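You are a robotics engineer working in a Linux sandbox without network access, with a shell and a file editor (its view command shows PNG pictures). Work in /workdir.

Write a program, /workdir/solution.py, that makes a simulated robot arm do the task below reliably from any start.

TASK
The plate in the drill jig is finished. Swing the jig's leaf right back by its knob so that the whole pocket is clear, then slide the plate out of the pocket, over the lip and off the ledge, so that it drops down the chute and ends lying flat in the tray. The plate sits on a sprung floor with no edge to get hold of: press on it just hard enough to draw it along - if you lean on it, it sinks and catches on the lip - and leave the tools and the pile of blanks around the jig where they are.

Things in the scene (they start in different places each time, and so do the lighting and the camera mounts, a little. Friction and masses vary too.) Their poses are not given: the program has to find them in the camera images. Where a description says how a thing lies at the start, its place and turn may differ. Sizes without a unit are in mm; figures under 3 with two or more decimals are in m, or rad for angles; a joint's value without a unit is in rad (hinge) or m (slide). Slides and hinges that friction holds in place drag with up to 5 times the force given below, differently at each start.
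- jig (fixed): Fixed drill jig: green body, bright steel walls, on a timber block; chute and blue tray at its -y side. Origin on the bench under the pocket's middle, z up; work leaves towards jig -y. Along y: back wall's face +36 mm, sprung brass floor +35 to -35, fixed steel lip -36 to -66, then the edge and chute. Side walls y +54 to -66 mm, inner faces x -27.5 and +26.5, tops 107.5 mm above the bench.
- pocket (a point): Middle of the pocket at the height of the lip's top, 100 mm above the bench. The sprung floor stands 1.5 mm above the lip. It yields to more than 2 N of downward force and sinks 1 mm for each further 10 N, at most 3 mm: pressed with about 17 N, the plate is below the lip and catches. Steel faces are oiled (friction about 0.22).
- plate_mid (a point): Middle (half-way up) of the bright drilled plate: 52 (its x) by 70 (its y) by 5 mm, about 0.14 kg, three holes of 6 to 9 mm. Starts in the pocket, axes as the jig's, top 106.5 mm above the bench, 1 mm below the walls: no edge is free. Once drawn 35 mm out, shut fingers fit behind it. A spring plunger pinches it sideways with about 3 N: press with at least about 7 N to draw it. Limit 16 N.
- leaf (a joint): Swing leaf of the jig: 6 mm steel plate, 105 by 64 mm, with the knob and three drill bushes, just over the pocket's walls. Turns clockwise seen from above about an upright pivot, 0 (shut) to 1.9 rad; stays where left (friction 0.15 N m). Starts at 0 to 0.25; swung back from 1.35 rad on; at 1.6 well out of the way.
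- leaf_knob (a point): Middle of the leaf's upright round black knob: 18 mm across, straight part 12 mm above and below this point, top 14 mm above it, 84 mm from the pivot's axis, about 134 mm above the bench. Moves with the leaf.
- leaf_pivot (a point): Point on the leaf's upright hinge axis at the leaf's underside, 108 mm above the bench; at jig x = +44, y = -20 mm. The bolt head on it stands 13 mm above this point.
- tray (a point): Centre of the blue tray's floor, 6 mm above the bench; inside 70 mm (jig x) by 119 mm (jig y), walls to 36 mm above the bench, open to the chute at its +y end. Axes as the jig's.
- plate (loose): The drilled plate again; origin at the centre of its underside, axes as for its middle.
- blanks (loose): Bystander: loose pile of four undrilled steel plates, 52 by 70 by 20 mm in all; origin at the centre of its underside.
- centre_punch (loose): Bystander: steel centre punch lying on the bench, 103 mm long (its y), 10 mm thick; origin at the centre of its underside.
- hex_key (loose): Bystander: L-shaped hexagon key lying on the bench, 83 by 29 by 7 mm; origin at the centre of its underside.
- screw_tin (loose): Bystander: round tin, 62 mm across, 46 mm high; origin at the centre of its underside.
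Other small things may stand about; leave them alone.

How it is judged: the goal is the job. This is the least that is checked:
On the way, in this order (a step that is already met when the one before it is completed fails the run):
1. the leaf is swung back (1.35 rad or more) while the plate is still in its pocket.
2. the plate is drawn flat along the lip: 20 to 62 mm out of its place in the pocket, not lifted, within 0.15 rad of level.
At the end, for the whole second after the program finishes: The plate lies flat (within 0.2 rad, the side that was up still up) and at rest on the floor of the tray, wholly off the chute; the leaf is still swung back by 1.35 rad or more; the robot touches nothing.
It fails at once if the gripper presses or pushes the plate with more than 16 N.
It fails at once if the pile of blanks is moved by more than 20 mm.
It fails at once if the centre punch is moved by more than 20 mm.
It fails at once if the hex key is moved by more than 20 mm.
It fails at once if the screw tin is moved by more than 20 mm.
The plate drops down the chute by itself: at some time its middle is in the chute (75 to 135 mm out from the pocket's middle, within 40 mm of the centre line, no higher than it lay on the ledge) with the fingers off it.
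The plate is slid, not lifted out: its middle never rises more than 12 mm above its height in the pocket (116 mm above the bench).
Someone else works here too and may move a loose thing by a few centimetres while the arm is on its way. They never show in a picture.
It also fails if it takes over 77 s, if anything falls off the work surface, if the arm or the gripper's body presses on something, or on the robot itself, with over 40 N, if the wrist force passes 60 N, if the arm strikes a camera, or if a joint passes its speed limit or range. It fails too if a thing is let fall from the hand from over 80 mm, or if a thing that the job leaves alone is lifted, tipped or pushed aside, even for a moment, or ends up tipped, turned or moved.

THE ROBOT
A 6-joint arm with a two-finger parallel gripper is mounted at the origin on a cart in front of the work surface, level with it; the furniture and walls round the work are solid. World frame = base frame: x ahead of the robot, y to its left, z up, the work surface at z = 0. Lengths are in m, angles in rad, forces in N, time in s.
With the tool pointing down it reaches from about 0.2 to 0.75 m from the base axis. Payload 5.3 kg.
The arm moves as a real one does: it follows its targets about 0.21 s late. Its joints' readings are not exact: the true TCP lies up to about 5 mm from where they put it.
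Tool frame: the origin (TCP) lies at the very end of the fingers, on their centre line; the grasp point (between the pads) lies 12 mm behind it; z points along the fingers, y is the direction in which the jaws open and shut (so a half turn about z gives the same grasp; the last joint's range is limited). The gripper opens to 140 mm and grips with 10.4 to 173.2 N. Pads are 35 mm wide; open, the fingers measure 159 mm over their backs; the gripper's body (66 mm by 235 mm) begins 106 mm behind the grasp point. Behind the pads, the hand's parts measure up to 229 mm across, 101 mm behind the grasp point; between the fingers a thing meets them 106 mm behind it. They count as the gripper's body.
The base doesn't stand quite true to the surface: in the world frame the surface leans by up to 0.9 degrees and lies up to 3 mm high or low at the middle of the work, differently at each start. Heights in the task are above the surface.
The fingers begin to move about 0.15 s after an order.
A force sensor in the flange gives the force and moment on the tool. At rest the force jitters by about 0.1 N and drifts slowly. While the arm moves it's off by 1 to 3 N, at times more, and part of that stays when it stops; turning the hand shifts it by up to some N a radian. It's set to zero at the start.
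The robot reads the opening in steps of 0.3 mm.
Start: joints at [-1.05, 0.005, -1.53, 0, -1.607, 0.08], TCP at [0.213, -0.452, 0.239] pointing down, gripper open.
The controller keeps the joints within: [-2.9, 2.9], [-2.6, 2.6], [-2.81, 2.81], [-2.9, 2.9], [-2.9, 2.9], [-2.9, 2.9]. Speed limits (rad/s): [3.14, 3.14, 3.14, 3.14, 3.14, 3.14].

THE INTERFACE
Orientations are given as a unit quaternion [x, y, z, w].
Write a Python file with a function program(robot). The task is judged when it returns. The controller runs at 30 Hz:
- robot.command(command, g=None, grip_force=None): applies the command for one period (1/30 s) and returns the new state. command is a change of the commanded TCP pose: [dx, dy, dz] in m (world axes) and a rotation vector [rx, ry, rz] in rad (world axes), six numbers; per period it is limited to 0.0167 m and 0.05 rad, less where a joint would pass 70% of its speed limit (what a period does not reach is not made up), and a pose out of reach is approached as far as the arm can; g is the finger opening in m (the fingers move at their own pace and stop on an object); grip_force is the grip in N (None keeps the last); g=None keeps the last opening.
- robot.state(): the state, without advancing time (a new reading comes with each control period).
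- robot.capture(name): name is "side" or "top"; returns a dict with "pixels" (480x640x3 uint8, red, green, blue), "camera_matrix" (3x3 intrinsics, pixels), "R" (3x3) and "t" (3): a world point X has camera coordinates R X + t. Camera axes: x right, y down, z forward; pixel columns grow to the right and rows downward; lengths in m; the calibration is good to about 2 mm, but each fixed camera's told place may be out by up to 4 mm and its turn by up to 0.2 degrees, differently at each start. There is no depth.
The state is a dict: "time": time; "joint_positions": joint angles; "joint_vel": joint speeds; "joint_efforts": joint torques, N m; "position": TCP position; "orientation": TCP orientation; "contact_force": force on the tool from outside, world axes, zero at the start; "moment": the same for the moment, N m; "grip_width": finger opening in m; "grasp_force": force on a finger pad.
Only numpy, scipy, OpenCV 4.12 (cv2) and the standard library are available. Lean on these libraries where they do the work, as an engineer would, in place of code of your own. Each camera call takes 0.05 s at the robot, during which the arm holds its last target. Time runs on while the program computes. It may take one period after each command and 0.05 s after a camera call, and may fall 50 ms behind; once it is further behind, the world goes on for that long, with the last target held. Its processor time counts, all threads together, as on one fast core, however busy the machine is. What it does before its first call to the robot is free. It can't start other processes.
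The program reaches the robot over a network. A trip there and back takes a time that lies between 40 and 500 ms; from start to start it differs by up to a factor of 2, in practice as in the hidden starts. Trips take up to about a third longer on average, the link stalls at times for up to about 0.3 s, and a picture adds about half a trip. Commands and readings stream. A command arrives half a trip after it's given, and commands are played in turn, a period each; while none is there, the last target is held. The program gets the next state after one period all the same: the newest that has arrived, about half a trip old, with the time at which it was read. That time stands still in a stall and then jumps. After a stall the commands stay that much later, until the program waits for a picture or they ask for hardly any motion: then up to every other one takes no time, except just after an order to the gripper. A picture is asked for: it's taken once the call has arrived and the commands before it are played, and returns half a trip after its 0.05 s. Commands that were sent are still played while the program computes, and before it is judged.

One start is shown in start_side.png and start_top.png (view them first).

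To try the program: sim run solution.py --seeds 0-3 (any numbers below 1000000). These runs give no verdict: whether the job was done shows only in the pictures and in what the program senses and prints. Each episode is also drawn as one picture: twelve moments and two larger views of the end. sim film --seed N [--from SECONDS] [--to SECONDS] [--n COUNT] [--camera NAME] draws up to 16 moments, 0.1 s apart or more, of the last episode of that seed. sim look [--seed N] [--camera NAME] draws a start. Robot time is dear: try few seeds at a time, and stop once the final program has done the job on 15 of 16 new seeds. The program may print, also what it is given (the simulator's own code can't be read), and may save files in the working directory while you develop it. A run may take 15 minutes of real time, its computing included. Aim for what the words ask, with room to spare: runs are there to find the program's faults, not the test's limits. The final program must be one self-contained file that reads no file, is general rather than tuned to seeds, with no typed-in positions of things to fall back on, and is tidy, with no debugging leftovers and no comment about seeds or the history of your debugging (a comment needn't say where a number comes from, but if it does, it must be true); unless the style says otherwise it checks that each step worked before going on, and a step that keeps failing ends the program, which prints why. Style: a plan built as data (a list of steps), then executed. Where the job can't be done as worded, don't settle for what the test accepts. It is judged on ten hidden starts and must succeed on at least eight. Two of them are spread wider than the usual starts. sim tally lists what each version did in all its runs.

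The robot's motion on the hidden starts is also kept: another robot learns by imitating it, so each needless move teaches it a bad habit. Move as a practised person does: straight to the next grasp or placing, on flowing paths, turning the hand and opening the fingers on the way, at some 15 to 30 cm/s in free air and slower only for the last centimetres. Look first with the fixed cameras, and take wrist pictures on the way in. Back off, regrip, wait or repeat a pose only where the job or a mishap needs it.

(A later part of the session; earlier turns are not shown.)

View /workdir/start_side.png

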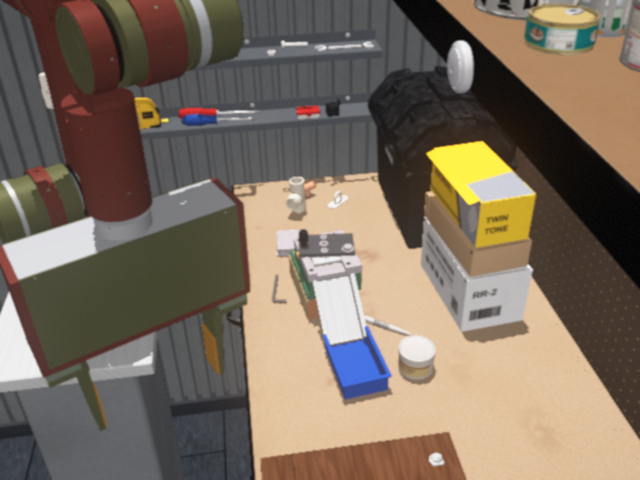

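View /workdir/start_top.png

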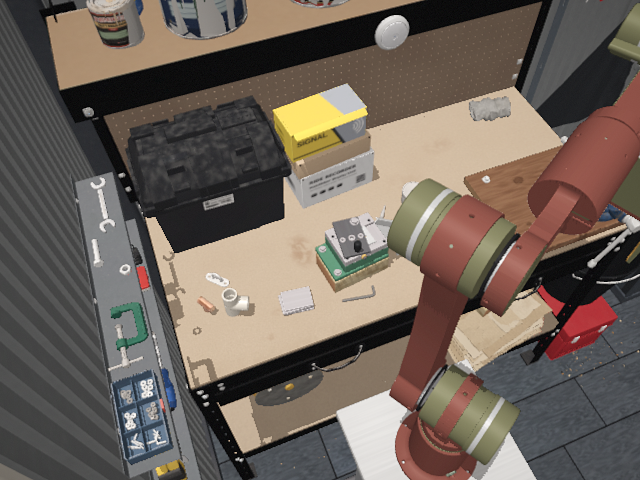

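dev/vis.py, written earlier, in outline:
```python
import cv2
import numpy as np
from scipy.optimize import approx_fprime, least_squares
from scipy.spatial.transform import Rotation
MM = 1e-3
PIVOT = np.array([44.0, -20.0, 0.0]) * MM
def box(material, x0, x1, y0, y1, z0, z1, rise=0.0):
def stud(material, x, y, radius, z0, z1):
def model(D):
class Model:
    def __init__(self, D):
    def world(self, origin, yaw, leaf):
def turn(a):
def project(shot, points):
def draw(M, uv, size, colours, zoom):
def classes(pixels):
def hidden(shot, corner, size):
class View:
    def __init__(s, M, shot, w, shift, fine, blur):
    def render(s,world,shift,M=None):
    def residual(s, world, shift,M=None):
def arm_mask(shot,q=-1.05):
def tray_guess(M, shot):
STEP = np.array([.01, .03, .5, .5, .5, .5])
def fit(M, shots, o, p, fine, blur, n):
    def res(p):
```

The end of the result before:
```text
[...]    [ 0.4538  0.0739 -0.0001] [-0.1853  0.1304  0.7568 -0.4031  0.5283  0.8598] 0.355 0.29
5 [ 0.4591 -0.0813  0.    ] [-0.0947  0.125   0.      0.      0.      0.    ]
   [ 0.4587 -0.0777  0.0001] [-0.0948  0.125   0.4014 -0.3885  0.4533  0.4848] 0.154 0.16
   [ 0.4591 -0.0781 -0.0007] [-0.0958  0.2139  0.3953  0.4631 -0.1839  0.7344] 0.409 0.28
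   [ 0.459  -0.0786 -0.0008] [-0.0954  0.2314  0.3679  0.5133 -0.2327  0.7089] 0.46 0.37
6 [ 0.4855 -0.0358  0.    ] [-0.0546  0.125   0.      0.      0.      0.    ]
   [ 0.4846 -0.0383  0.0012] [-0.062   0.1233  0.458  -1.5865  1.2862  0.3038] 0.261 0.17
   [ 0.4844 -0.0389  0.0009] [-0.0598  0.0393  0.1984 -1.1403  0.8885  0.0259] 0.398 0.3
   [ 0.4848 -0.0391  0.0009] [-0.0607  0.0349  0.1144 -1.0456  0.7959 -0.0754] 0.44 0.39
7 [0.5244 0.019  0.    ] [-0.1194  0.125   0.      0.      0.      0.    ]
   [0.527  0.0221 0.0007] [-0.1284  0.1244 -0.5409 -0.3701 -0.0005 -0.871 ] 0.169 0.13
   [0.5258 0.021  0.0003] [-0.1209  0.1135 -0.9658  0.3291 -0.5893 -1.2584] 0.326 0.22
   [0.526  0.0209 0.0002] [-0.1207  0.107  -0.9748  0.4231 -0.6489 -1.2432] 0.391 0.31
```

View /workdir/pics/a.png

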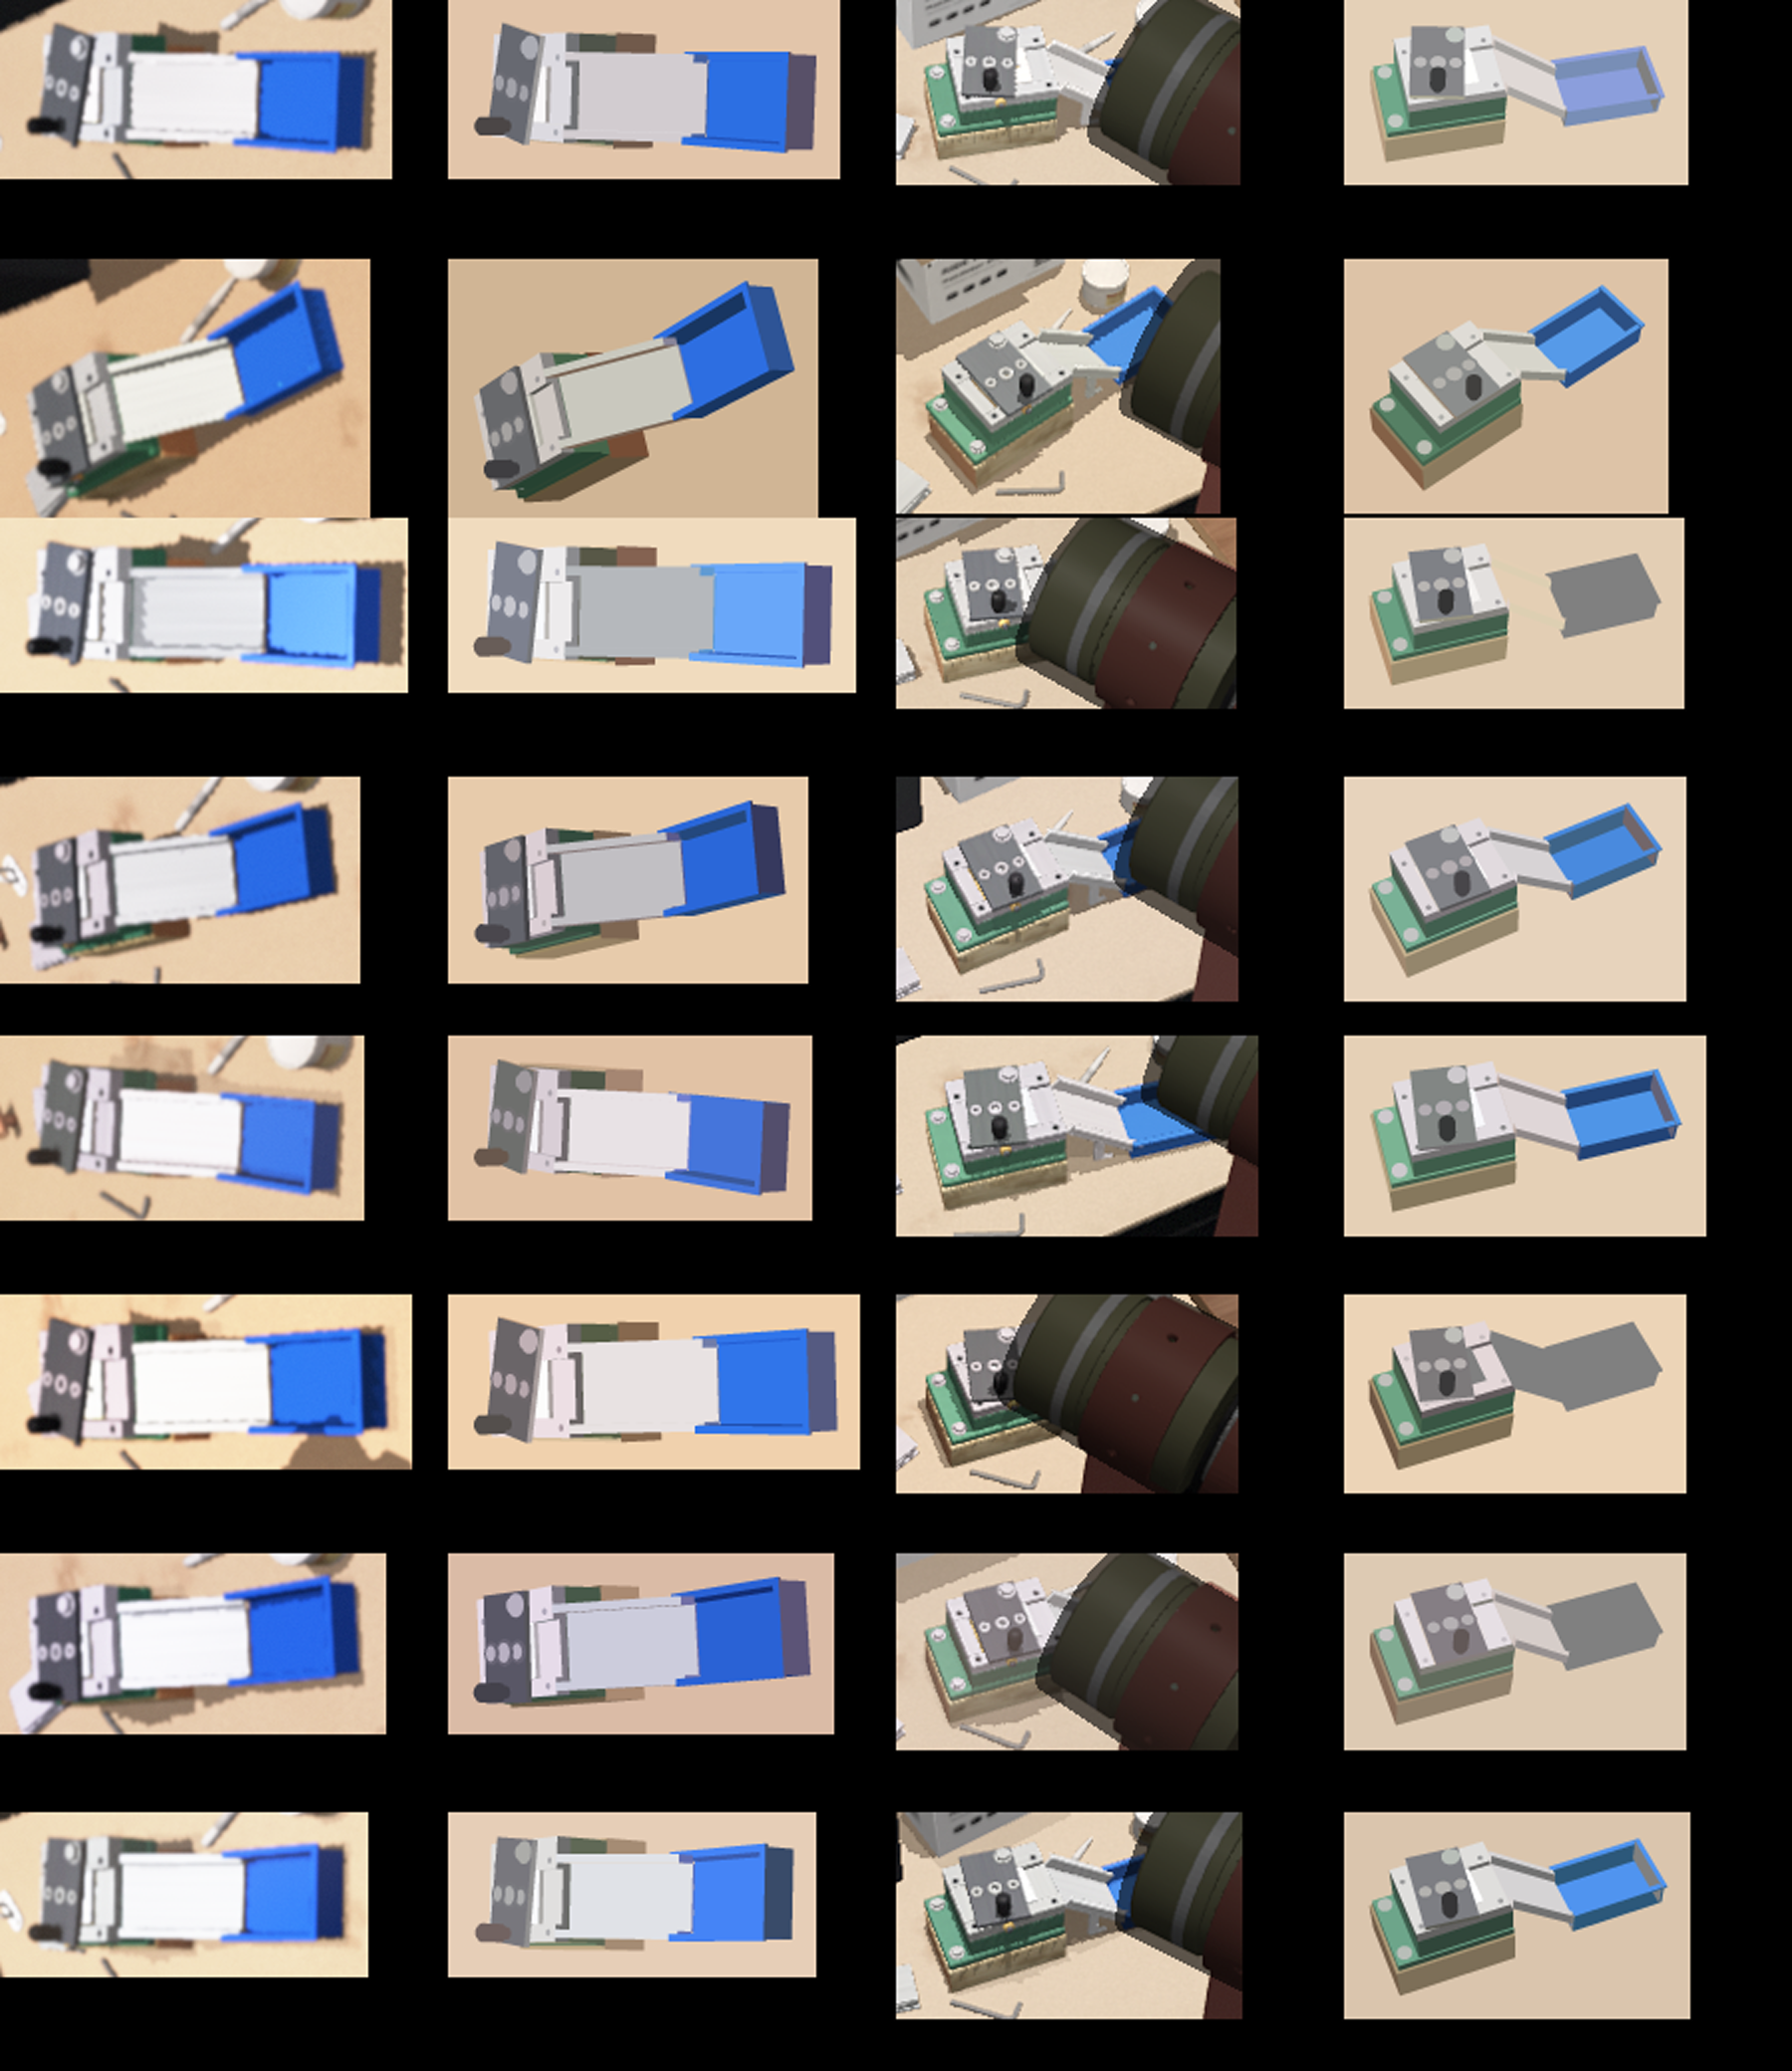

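```bash
cd /workdir; python3 - <<'E'
import pickle
D=pickle.load(open('data/D.pkl','rb'));D.update(r1=7,r2=8,cr=13,cy0=-69,cz0=92)
pickle.dump(D,open('data/D.pkl','wb'))
open('dev/Dtxt','w').write('D.update(%r)\n'%{k:round(float(v),1) for k,v in D.items()})
E
cat > dev/exp_body.py <<'E'
import pickle
cv2.setNumThreads(1)
M=Model(D)
R0=np.array([[0,1,0],[1,0,0],[0,0,-1.]])
def ori(phi,lean): return Rotation.from_matrix(turn(phi)@R0)*Rotation.from_rotvec([0,lean,0])
LOG=[]
class Arm:
    def __init__(s,r):
        s.r=r;s.s=r.state();s.p=s.s['position'].copy();s.R=Rotation.from_quat(s.s['orientation']);s.tag=''
    def step(s,p=None,R=None,g=None,f=None):
        p=s.p if p is None else p;R=s.R if R is None else R
        s.s=s.r.command(np.r_[p-s.p,(R*s.R.inv()).as_rotvec()],g,f);s.p=np.array(p);s.R=R
        LOG.append(dict(s.s,cmd=s.p,cq=R.as_quat(),tag=s.tag))
    def wait(s,T,**k):
        for _ in range(int(T*30)): s.step(**k)
def ease(T):
    n=int(T*30);t=np.arange(1,n+1)/n;return .5-.5*np.cos(np.pi*t)
def bez(P,u):
    P=np.array(P)
    while len(P)>1:P=P[:-1]*(1-u)+P[1:]*u
    return P[0]
def program(robot):
    shots=[robot.capture('side'),robot.capture('top')]
    for s in shots:s['arm']=arm_mask(s)
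    o,p=tray_guess(M,shots[0])
    for fine,b,n in((0,3,6),(1,1.5,4),(1,.7,4)): o,p,V,r=fit(M,shots,o,p,fine,b,n)
    yaw,leaf=p[:2];print(o,p)
    pics=[]
    try: run(robot,o,yaw,leaf,pics)
    finally: pickle.dump(dict(log=LOG,o=o,yaw=yaw,leaf=leaf,pics=pics),open('data/log_%d.pkl'%(o[0]*1e3),'wb'))
def run(robot,o,yaw,leaf,pics):
    A=Arm(robot);W=lambda v:o+turn(yaw)@np.array(v)*MM
    END=1.65;LEAN=-.28;up=np.array([0,0,1.])
    piv=W([44,-20,140])
    def pose(th):
        R=ori(yaw+1.5*np.pi+END-th,LEAN);e=turn(yaw-th)@np.array([-82,20,0])*MM
        return piv+e+R.apply([0,0,.012]),R,e/np.linalg.norm(e)
    p1,R1,e=pose(leaf);print('tool z',R1.apply([0,0,1]))
    z0=A.R.apply([0,1,0]);phi0=np.arctan2(z0[1],z0[0])%(2*np.pi);phi1=yaw+1.5*np.pi+END-leaf
    A.tag='go';p0=A.p
    for u in ease(3.3):
        w=min(u/.9,1)
        A.step(bez([p0,p1-R1.apply([0,0,.12]),p1-R1.apply([0,0,.07]),p1],u),ori(phi0+(phi1-phi0)*u,LEAN*u),g=.05)
    A.wait(.7);pics.append([robot.capture(n) for n in('side','top')])
    f0=A.s['contact_force'].copy()
    A.tag='close';A.wait(1.5,g=0,f=10.4);print(A.s['grip_width'],A.s['contact_force']-f0)
    d=np.zeros(3);A.tag='centre'
    for i in range(60):
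        d+=e*((A.s['contact_force']-f0)@e)*.0002/30;A.step(p1+d)
    A.tag='swing'
    for u in ease(4):
        q,R,e=pose(leaf+(END-leaf)*u);d+=e*((A.s['contact_force']-f0)@e)*.0002/30;A.step(q+d,R,f=15)
    A.tag='hold';A.wait(.7);print(d,A.s['grip_width'],A.s['contact_force']-f0);pics.append([robot.capture(n) for n in('side','top')])
    A.tag='open';A.wait(.7,g=.036)
    p0=A.p;p2=W([0,16,116])+d;A.tag='over'
    for u in ease(1.5):
        A.step(bez([p0,p0+turn(yaw)@[-.05,0,.005],p2+up*.02,p2],u),ori(yaw+1.5*np.pi,LEAN*(1-u)),g=0 if u>.4 else None)
    A.wait(.8);pics.append([robot.capture(n) for n in('side','top')])
    f0=A.s['contact_force'].copy();A.tag='down'
    for i in range(400):
        A.step(A.p-up*.002/30)
        if (A.s['contact_force']-f0)[2]>2:break
    A.tag='rest';A.wait(1);A.tag='press'
    def fz(): return up*np.clip(((A.s['contact_force']-f0)[2]-11)*.00012,-.001,.002)/30
    for i in range(120):A.step(A.p+fz())
    A.tag='drag';y=turn(yaw)[:,1]
    for i in range(228):A.step(A.p+fz()-y*.01/30)
    A.tag='stop';A.wait(.7);pics.append([robot.capture(n) for n in('side','top')]);p0=A.p;A.tag='lift'
    for u in ease(1):A.step(p0+u*(up*.06+y*.03))
    A.wait(1);pics.append([robot.capture(n) for n in('side','top')])
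E
cat dev/vis.py dev/Dtxt dev/exp_body.py > dev/exp.py; sim run dev/exp.py --seeds 4; ls data pics
```

```text
seed 4: stopped at 11.82 s: the arm or the gripper's body pressed on something with over 40 N (arm wrist2 on upper_shelf_c10) (11.82 s, 0.31 s of it while the program computed)
  peaks (forces smoothed over 0.04 s; joint_speed as a share of its limit): {'wrist_N': 23.44, 'joint_speed': 0.36}
  printed:
    [ 4.53763609e-01  7.38957092e-02 -4.51207296e-05] [-0.18468492  0.1324242   0.76186867 -0.46505071  0.56764888  0.85180692]
    tool z [-0.06512807 -0.26857174 -0.96105544]
    0.021896000000000002 [19.8578422  -6.7509302  -9.50479511]
seed 4 drawn, picture: /workdir/pics/film_9_4.png
1 run
data:
D.pkl
P.pkl
log_453.pkl
s0.pkl
s1.pkl
s2.pkl
s3.pkl
s4.pkl
s5.pkl
s6.pkl
s7.pkl

pics:
a.png
b.png
film_9_4.png
look_1.png
look_2.png
look_3.png
m_side.png
m_top.png
```

```bash
cd /workdir; cat > dev/pl.py <<'E'
import sys,pickle,numpy as np,cv2
from vis import turn
L=pickle.load(open(sys.argv[1],'rb'));log=L['log'];R=turn(L['yaw'])
tags=sys.argv[2].split(',') if len(sys.argv)>2 and sys.argv[2]!='all' else None
log=[l for l in log if not tags or l['tag'] in tags]
G=lambda k:np.array([l[k] for l in log])
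pos=(G('position')-L['o'])@R*1e3;cmd=(G('cmd')-L['o'])@R*1e3;F=G('contact_force')@R
rows=[('F jig',F),('pos-cmd',np.clip(pos-cmd,-6,6)),('z pos,cmd',np.clip(np.c_[pos[:,2],cmd[:,2]],0,pos[:,2].min()+(8 if tags else 60))),('xy',np.c_[pos[:,:2],cmd[:,:2]] .clip(-100,100)),('grip w,f',np.c_[G('grip_width')*1e3,G('grasp_force')].clip(0,50))]
W,H=1700,230;im=np.full((H*len(rows),W+80,3),255,np.uint8);n=len(log)
for k,(name,Y) in enumerate(rows):
    lo,hi=Y.min(),Y.max()+1e-6;y=lambda v:(k*H+H-12-(v-lo)/(hi-lo)*(H-24))
    st=10**np.floor(np.log10((hi-lo)/2.5));st*=(1 if (hi-lo)/st<12 else 2 if (hi-lo)/st<20 else 5)
    for v in np.arange(np.ceil(lo/st)*st,hi,st):
        cv2.line(im,(60,int(y(v))),(W+60,int(y(v))),(225,225,225));cv2.putText(im,'%g'%round(v,2),(2,int(y(v))+4),0,.4,(0,0,0))
    for c,col in zip(Y.T,[(0,0,255),(0,160,0),(255,0,0),(200,0,200)]):
        cv2.polylines(im,[np.c_[60+np.arange(n)*W/n,y(c)].astype(np.int32)],False,col,1,cv2.LINE_AA)
    cv2.putText(im,name,(70,k*H+40),0,.5,(0,0,0));cv2.line(im,(0,k*H),(W+80,k*H),(0,0,0))
for i,l in enumerate(log):
    if i==0 or l['tag']!=log[i-1]['tag']:
        x=int(60+i*W/n);cv2.line(im,(x,0),(x,len(im)),(150,150,150));cv2.putText(im,l['tag'],(x+2,12),0,.4,(0,0,0));cv2.putText(im,'%.1f'%l['time'],(x+2,25),0,.4,(0,0,0))
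cv2.imwrite('pics/plot.png',im)
E
python3 dev/pl.py data/log_453.pkl
```

View /workdir/pics/plot.png

View /workdir/pics/film_9_4.png

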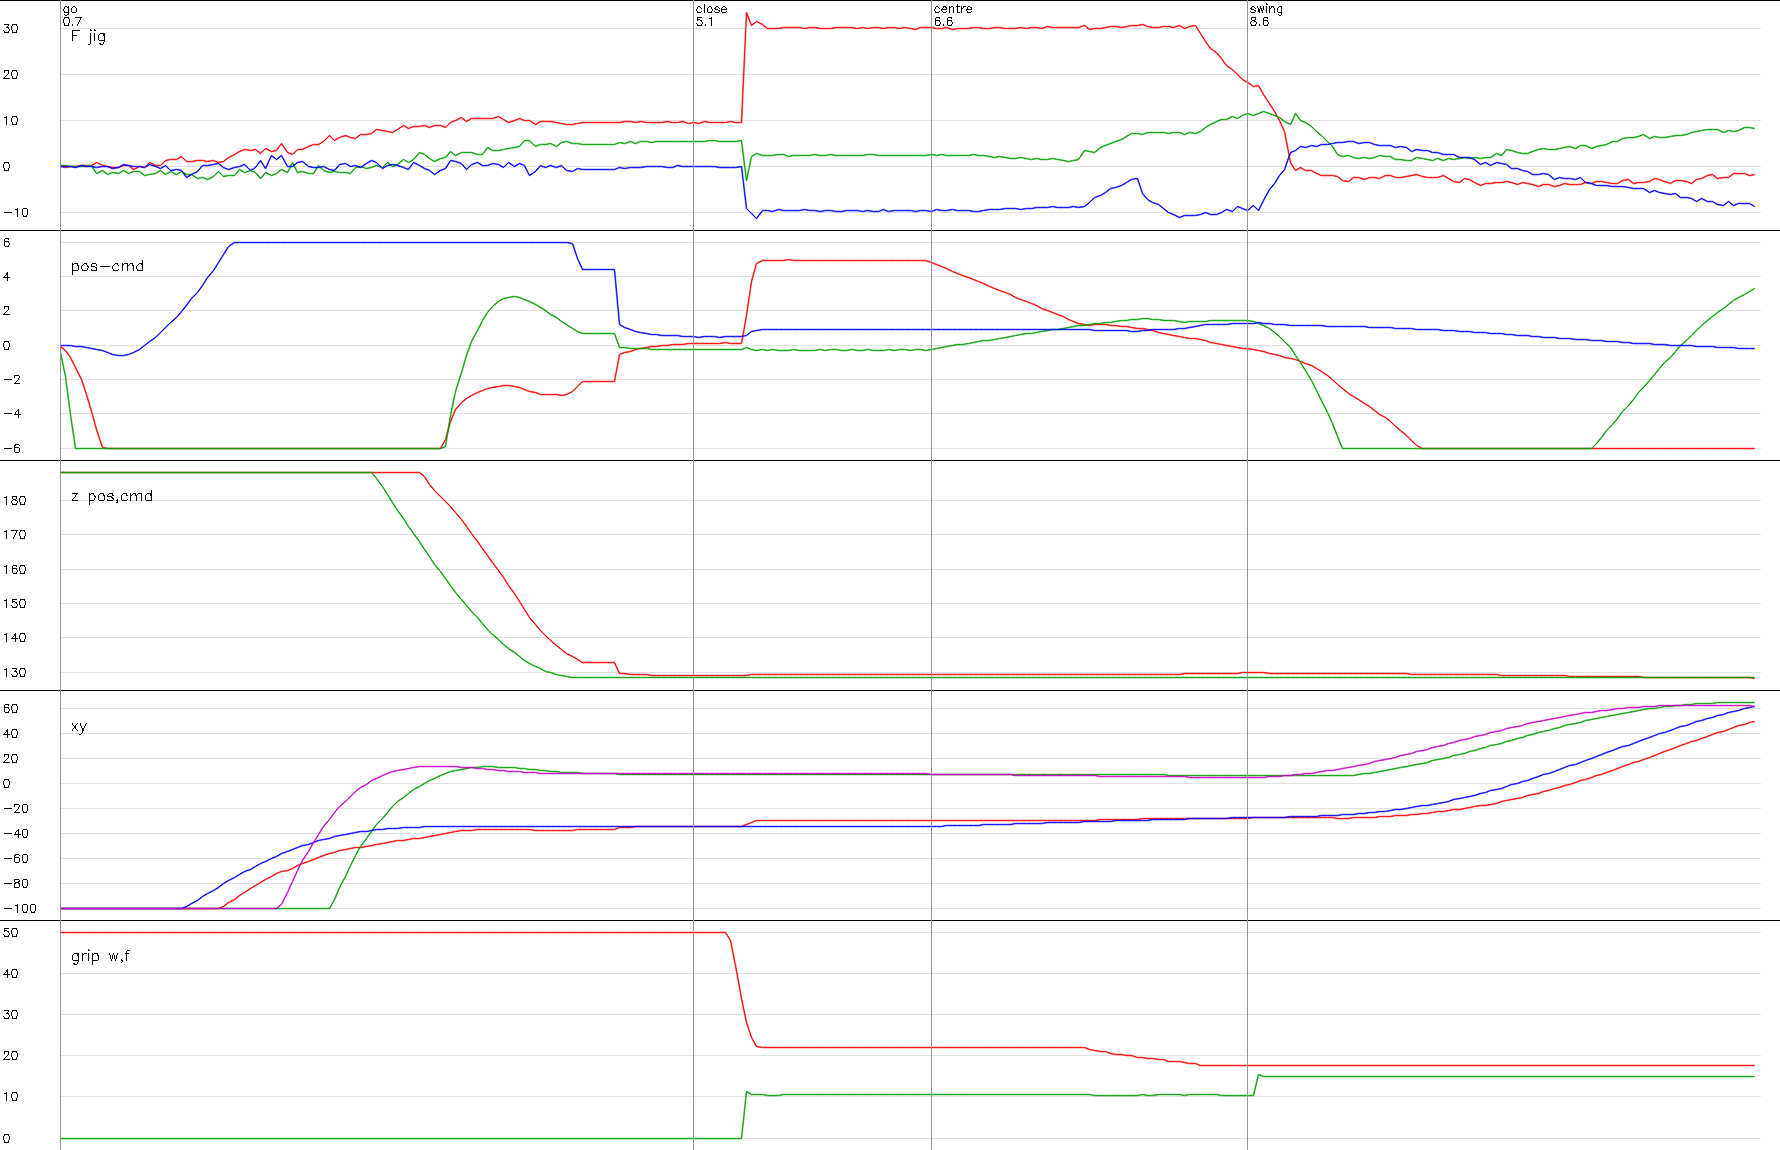

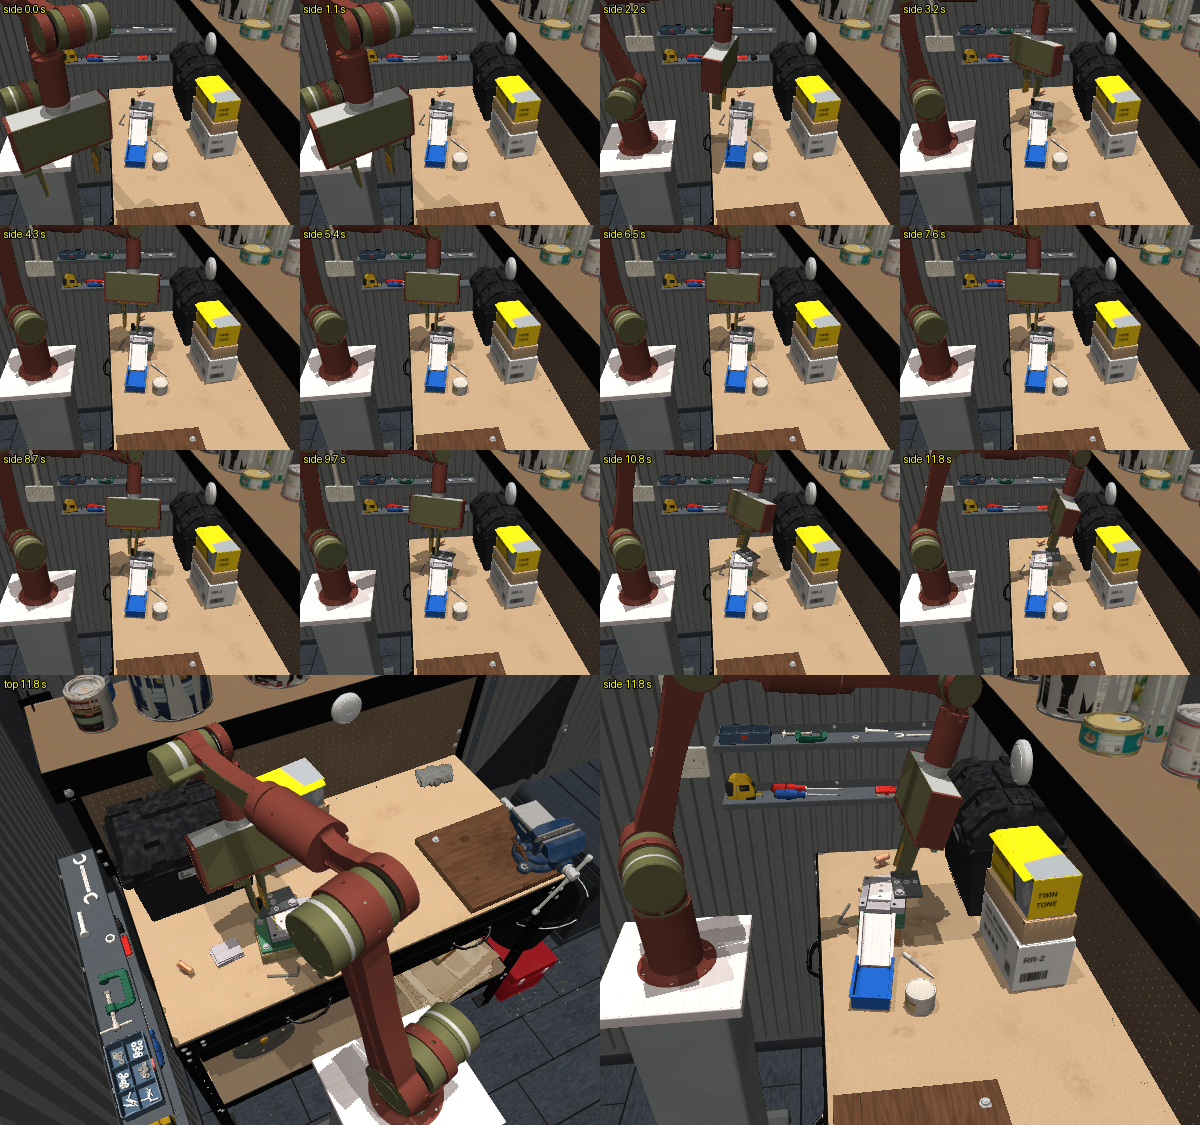

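```bash
cd /workdir; python3 - <<'E'
s=open('dev/exp_body.py').read()
s=s.replace('LEAN=-.28','LEAN=.28')
a=s.index("    A.tag='close'");b=s.index("    A.tag='hold'")
s=s[:a]+'''    A.tag='close';A.wait(.9,g=0,f=10.4);print(A.s['grip_width'],A.s['contact_force']-f0)
    m0=np.cross(up,R1.apply([0,1,0]))
    c=np.r_[-m0[:2],1];H=np.diag([1/36,1/36,0])+np.outer(c,c)/2;b=np.zeros(3);x=np.zeros(3);d=np.zeros(3)
    side=np.sign((A.s['contact_force']-f0)@R1.apply([0,1,0]))
    def upd(w):
        nonlocal H,b,x
        Rm=Rotation.from_quat(A.s['orientation']);n=Rm.apply([0,1,0]);m=np.cross(up,n)
        g=A.s['position']-Rm.apply([0,0,.012])+side*n*max(A.s['grip_width']-.0178,0)/2
        r=((g-piv)/MM+x[2]*m)[:2]-x[:2];e=r/np.linalg.norm(r)
        a=np.r_[e,-e@m[:2]];y=np.linalg.norm(r)-84.4+a@x
        H=H+w*np.outer(a,a);b=b+w*a*y;x=np.linalg.solve(H,b)
        return x
    upd(2);print(x)
    A.tag='swing'
    for i,u in enumerate(ease(2.5)):
        q,R,e=pose(leaf+(END-leaf)*u);upd(.2);m=np.cross(up,R.apply([0,1,0]))
        d+=.25*((np.r_[x[:2],0]-x[2]*m)*MM-d);A.step(q+d,R,f=10.4 if i<8 else 20)
        if i%8==0:print(x.round(1))
    for i in range(15):upd(.2);A.step()
    print(x);d=np.r_[x[:2],0]*MM
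'''+s[b:]
open('dev/exp_body.py','w').write(s)
E
cat dev/vis.py dev/Dtxt dev/exp_body.py > dev/exp.py; sim run dev/exp.py --seeds 0; python3 dev/pl.py data/log_541.pkl; cp pics/plot.png pics/a.png;python3 dev/pl.py data/log_541.pkl down,rest,press,drag,stop
```

View /workdir/pics/a.png

View /workdir/pics/plot.png

```text
seed 0: ran (34.01 s, 0.28 s of it while the program computed)
  peaks (forces smoothed over 0.04 s; joint_speed as a share of its limit): {'wrist_N': 35.32, 'joint_speed': 0.38}
  printed:
    [ 0.54131048 -0.02362968  0.0006038 ] [-0.2156513   0.21922589 -0.74205996 -0.06730271 -0.14951171 -1.15800228]
    tool z [ 0.09623306  0.25905915 -0.96105544]
    0.020286000000000002 [ 18.09198753 -10.74123125  -9.79366616]
    [ 3.51629227 -1.31548162  0.05988406]
    [ 3.5 -1.3  0.1]
    [ 3.5 -1.3  0.1]
    [ 3.5 -1.4 -0.1]
    [ 3.6 -1.3  0. ]
    [ 3.9 -0.6  0.8]
    [4.1 0.1 1.5]
    [4.3 0.5 1.9]
    [4.4 0.7 2.2]
    [4.6 0.9 2.4]
    [4.7 1.  2.4]
    [4.85758316 1.08819646 2.34933437]
    [0.00485758 0.0010882  0.        ] 0.01771 [-0.15549902 17.55657488  9.94462864]
seed 0 drawn, picture: /workdir/pics/film_10_0.png
1 run
```

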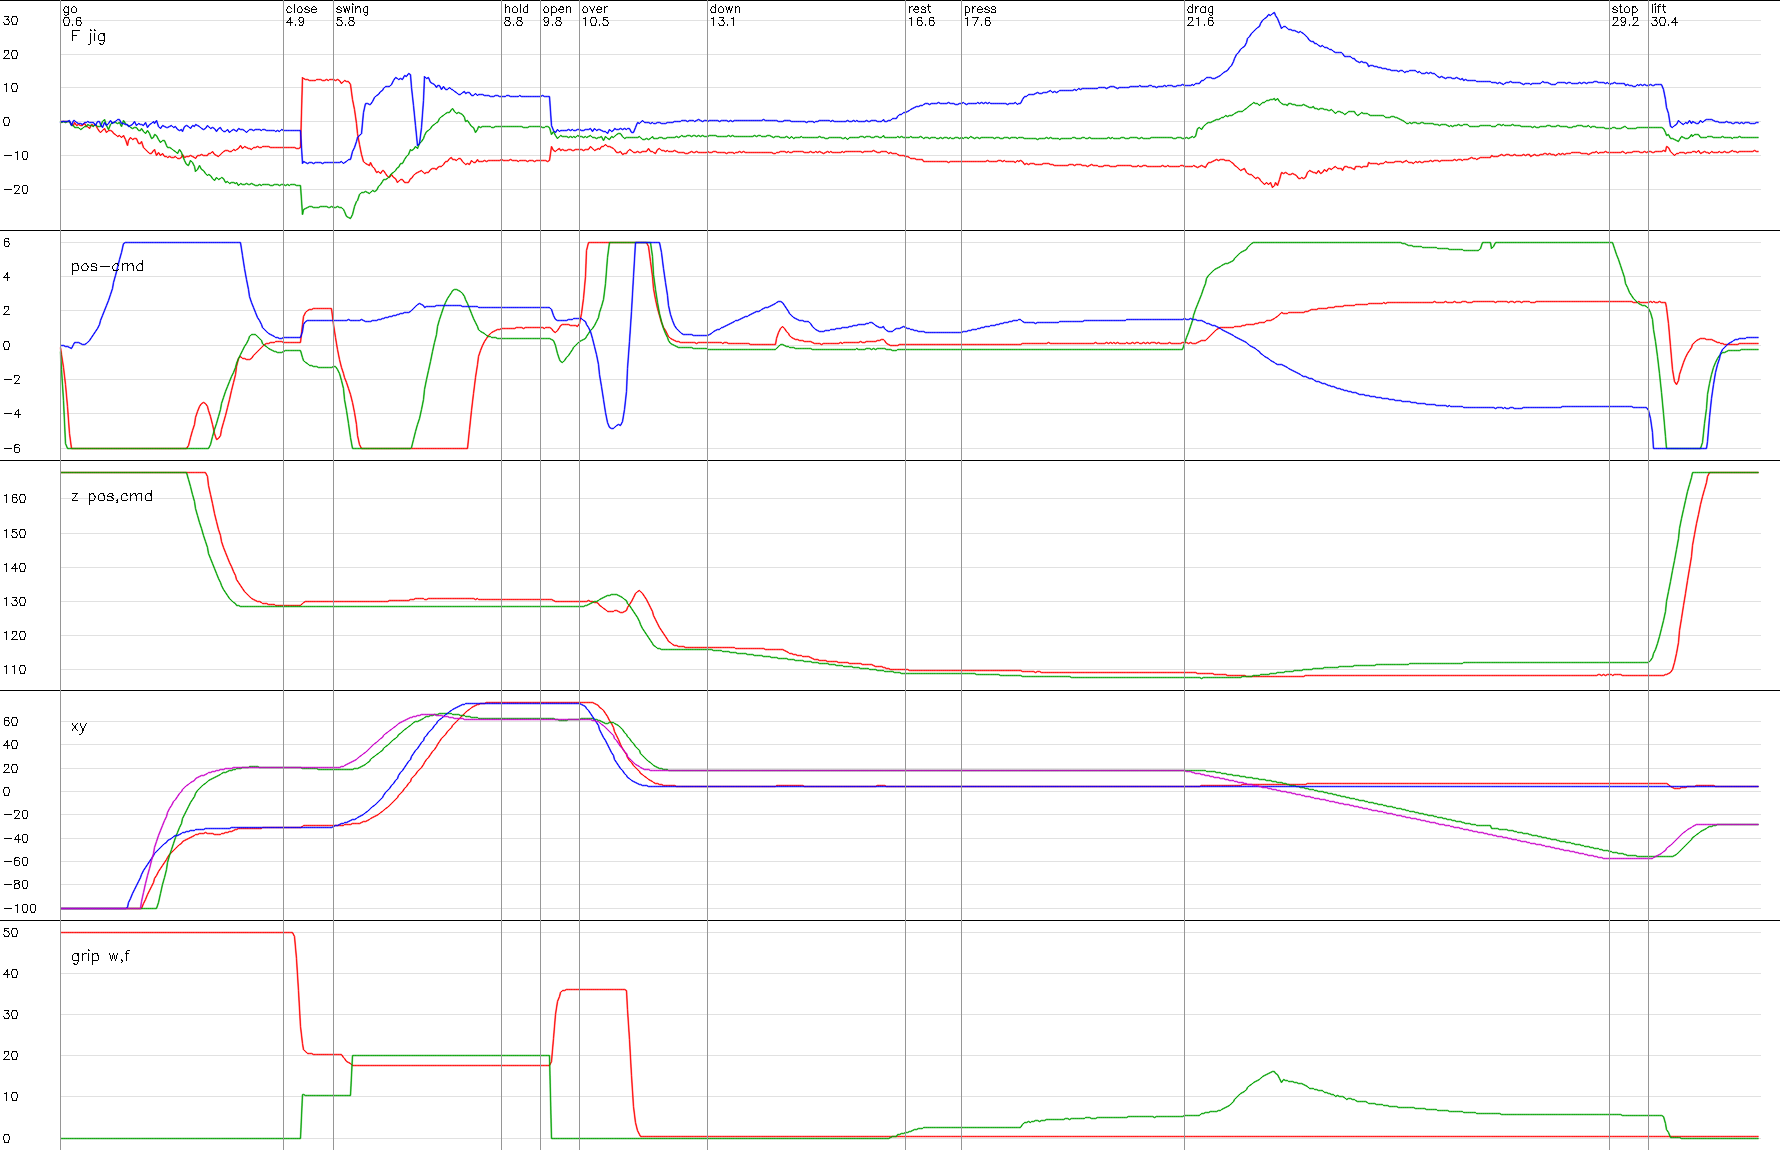

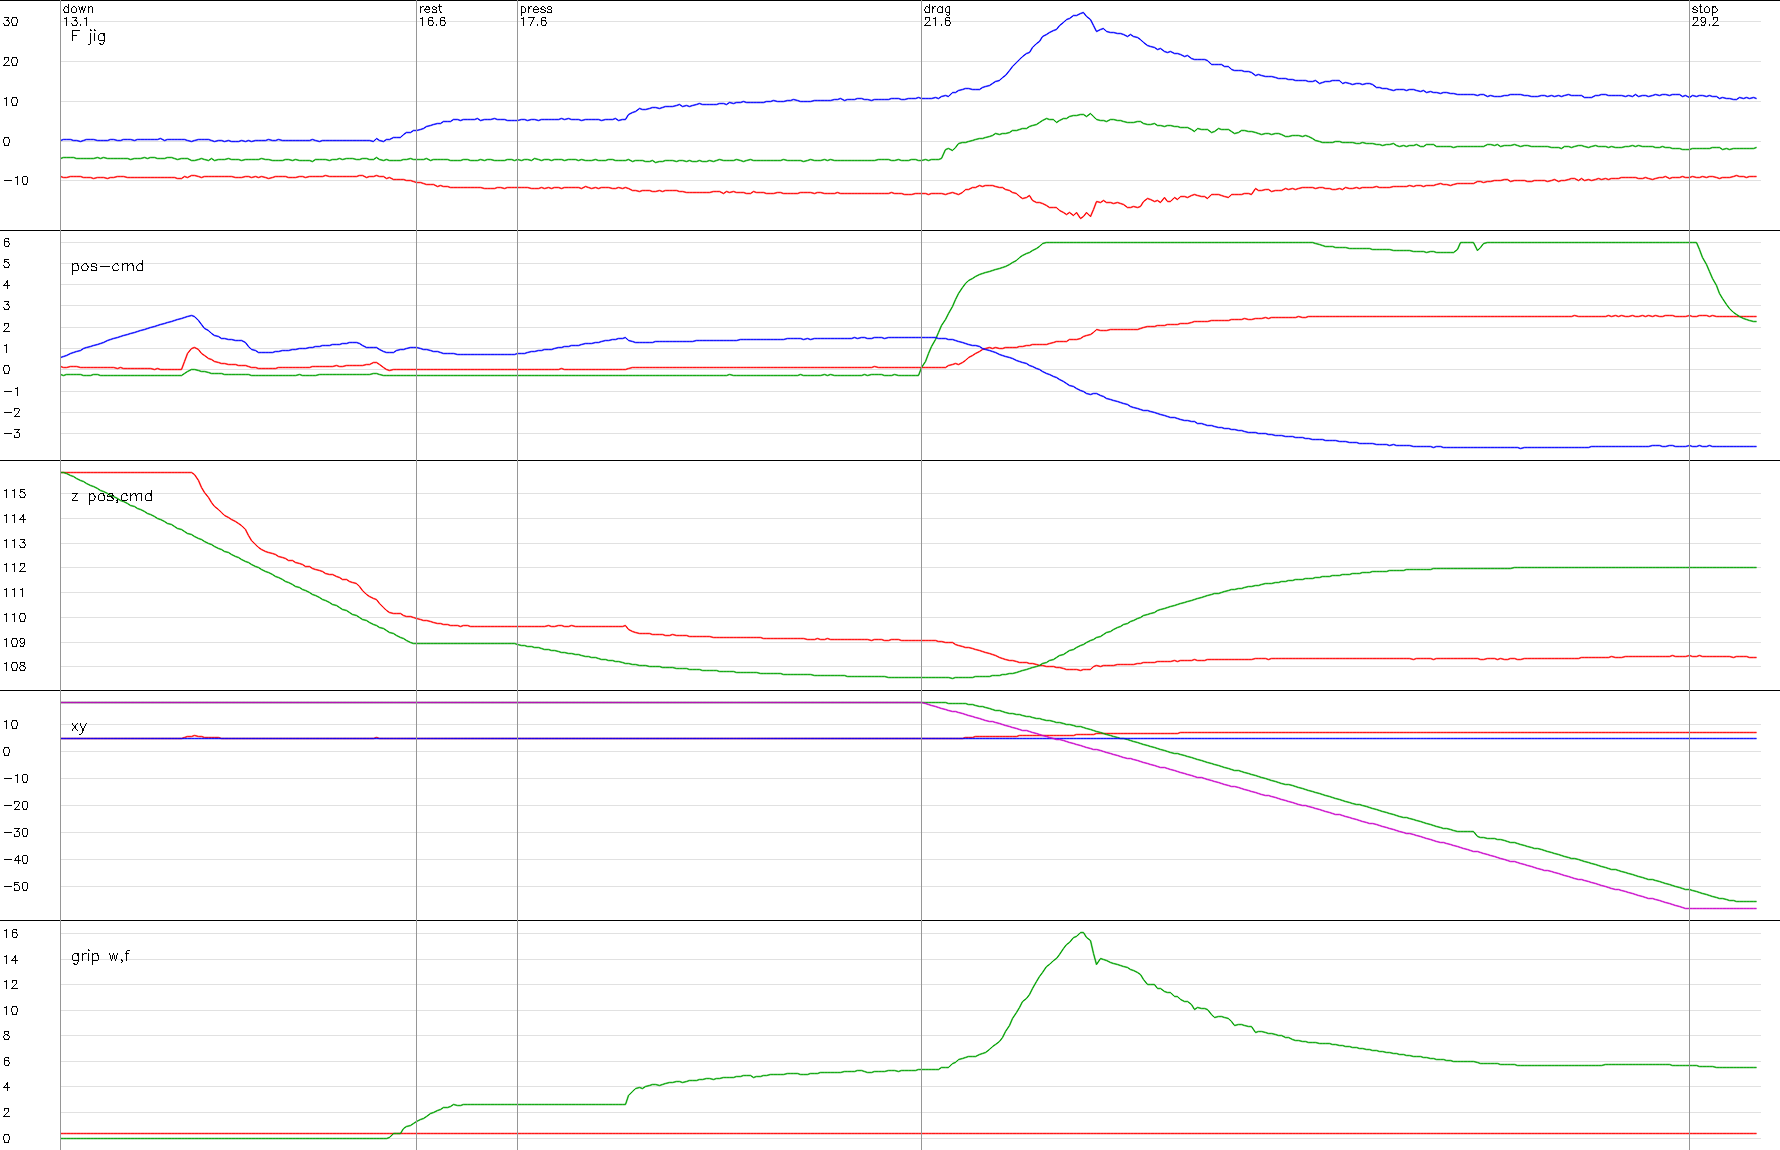

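```bash
cd /workdir; cat > dev/kin.py <<'E'
import numpy as np,pickle,sys
from scipy.spatial.transform import Rotation as Ro
from scipy.optimize import least_squares
np.set_printoptions(suppress=True,precision=4,linewidth=200)
def fk(q,L,ax):
    R=np.eye(3);p=np.zeros(3)
    off=[[0,0,0],[L[4],0,L[0]],[0,0,L[1]],[L[5],L[6],L[2]],[0,0,0],[0,0,0]]
    for a,o,t in zip(ax,off,q):
        p=p+R@o;R=R@Ro.from_rotvec(np.array(a)*t).as_matrix()
    return p+R@[0,0,L[3]],R
if __name__=='__main__':
  log=pickle.load(open('data/log_541.pkl','rb'))['log'][:420:8]
  import itertools
  for s in itertools.product((1,-1),repeat=2):
    ax=[[0,0,1],[0,-1,0] if s[0]>0 else [0,1,0],[0,-1,0],[0,0,s[1]],[0,-1,0],[0,0,1]]
    r=least_squares(lambda L:np.concatenate([fk(l['joint_positions'],L,ax)[0]-l['position'] for l in log]),[.2,.45,.5,.4,0,0,0])
    print(s,r.x,np.abs(r.fun).max(),[Ro.from_matrix(fk(l['joint_positions'],r.x,ax)[1].T@Ro.from_quat(l['orientation']).as_matrix()).as_rotvec() for l in log[::20]])
E
python3 dev/kin.py
```

View /workdir/pics/film_10_0.png

```text
(1, 1) [ 0.0938  0.488  -0.1166  0.4147  0.6117  0.0519 -0.0387] 0.12819184734337188 [array([-0.0175,  0.0014, -3.1415]), array([-0.0017, -0.0069, -3.1403]), array([ 0.3327, -0.0997,  3.1193])]
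(1, -1) [ 0.9263 -1.6773 -0.1845 -0.2356  0.6492 -0.6541 -0.0294] 0.10858128915377507 [array([ 0.0176, -0.0009,  3.1415]), array([ 0.8027, -0.1502, -2.8951]), array([ 0.3197, -0.1413,  3.1155])]
(-1, 1) [ 0.257   0.4083  0.4968  0.4347  0.0005  0.013  -0.0397] 0.012383050850966915 [array([-0.    ,  0.    ,  3.1416]), array([ 0.    ,  0.    , -3.1416]), array([ 0.    , -0.    ,  3.1416])]
(-1, -1) [-0.5521 -0.1001  0.348  -0.2076  0.1219 -0.6606 -0.0279] 0.08125322590908857 [array([0.    , 0.0005, 3.1416]), array([ 0.804 , -0.1432, -2.8951]), array([-0.0124, -0.0408,  3.1348])]
```

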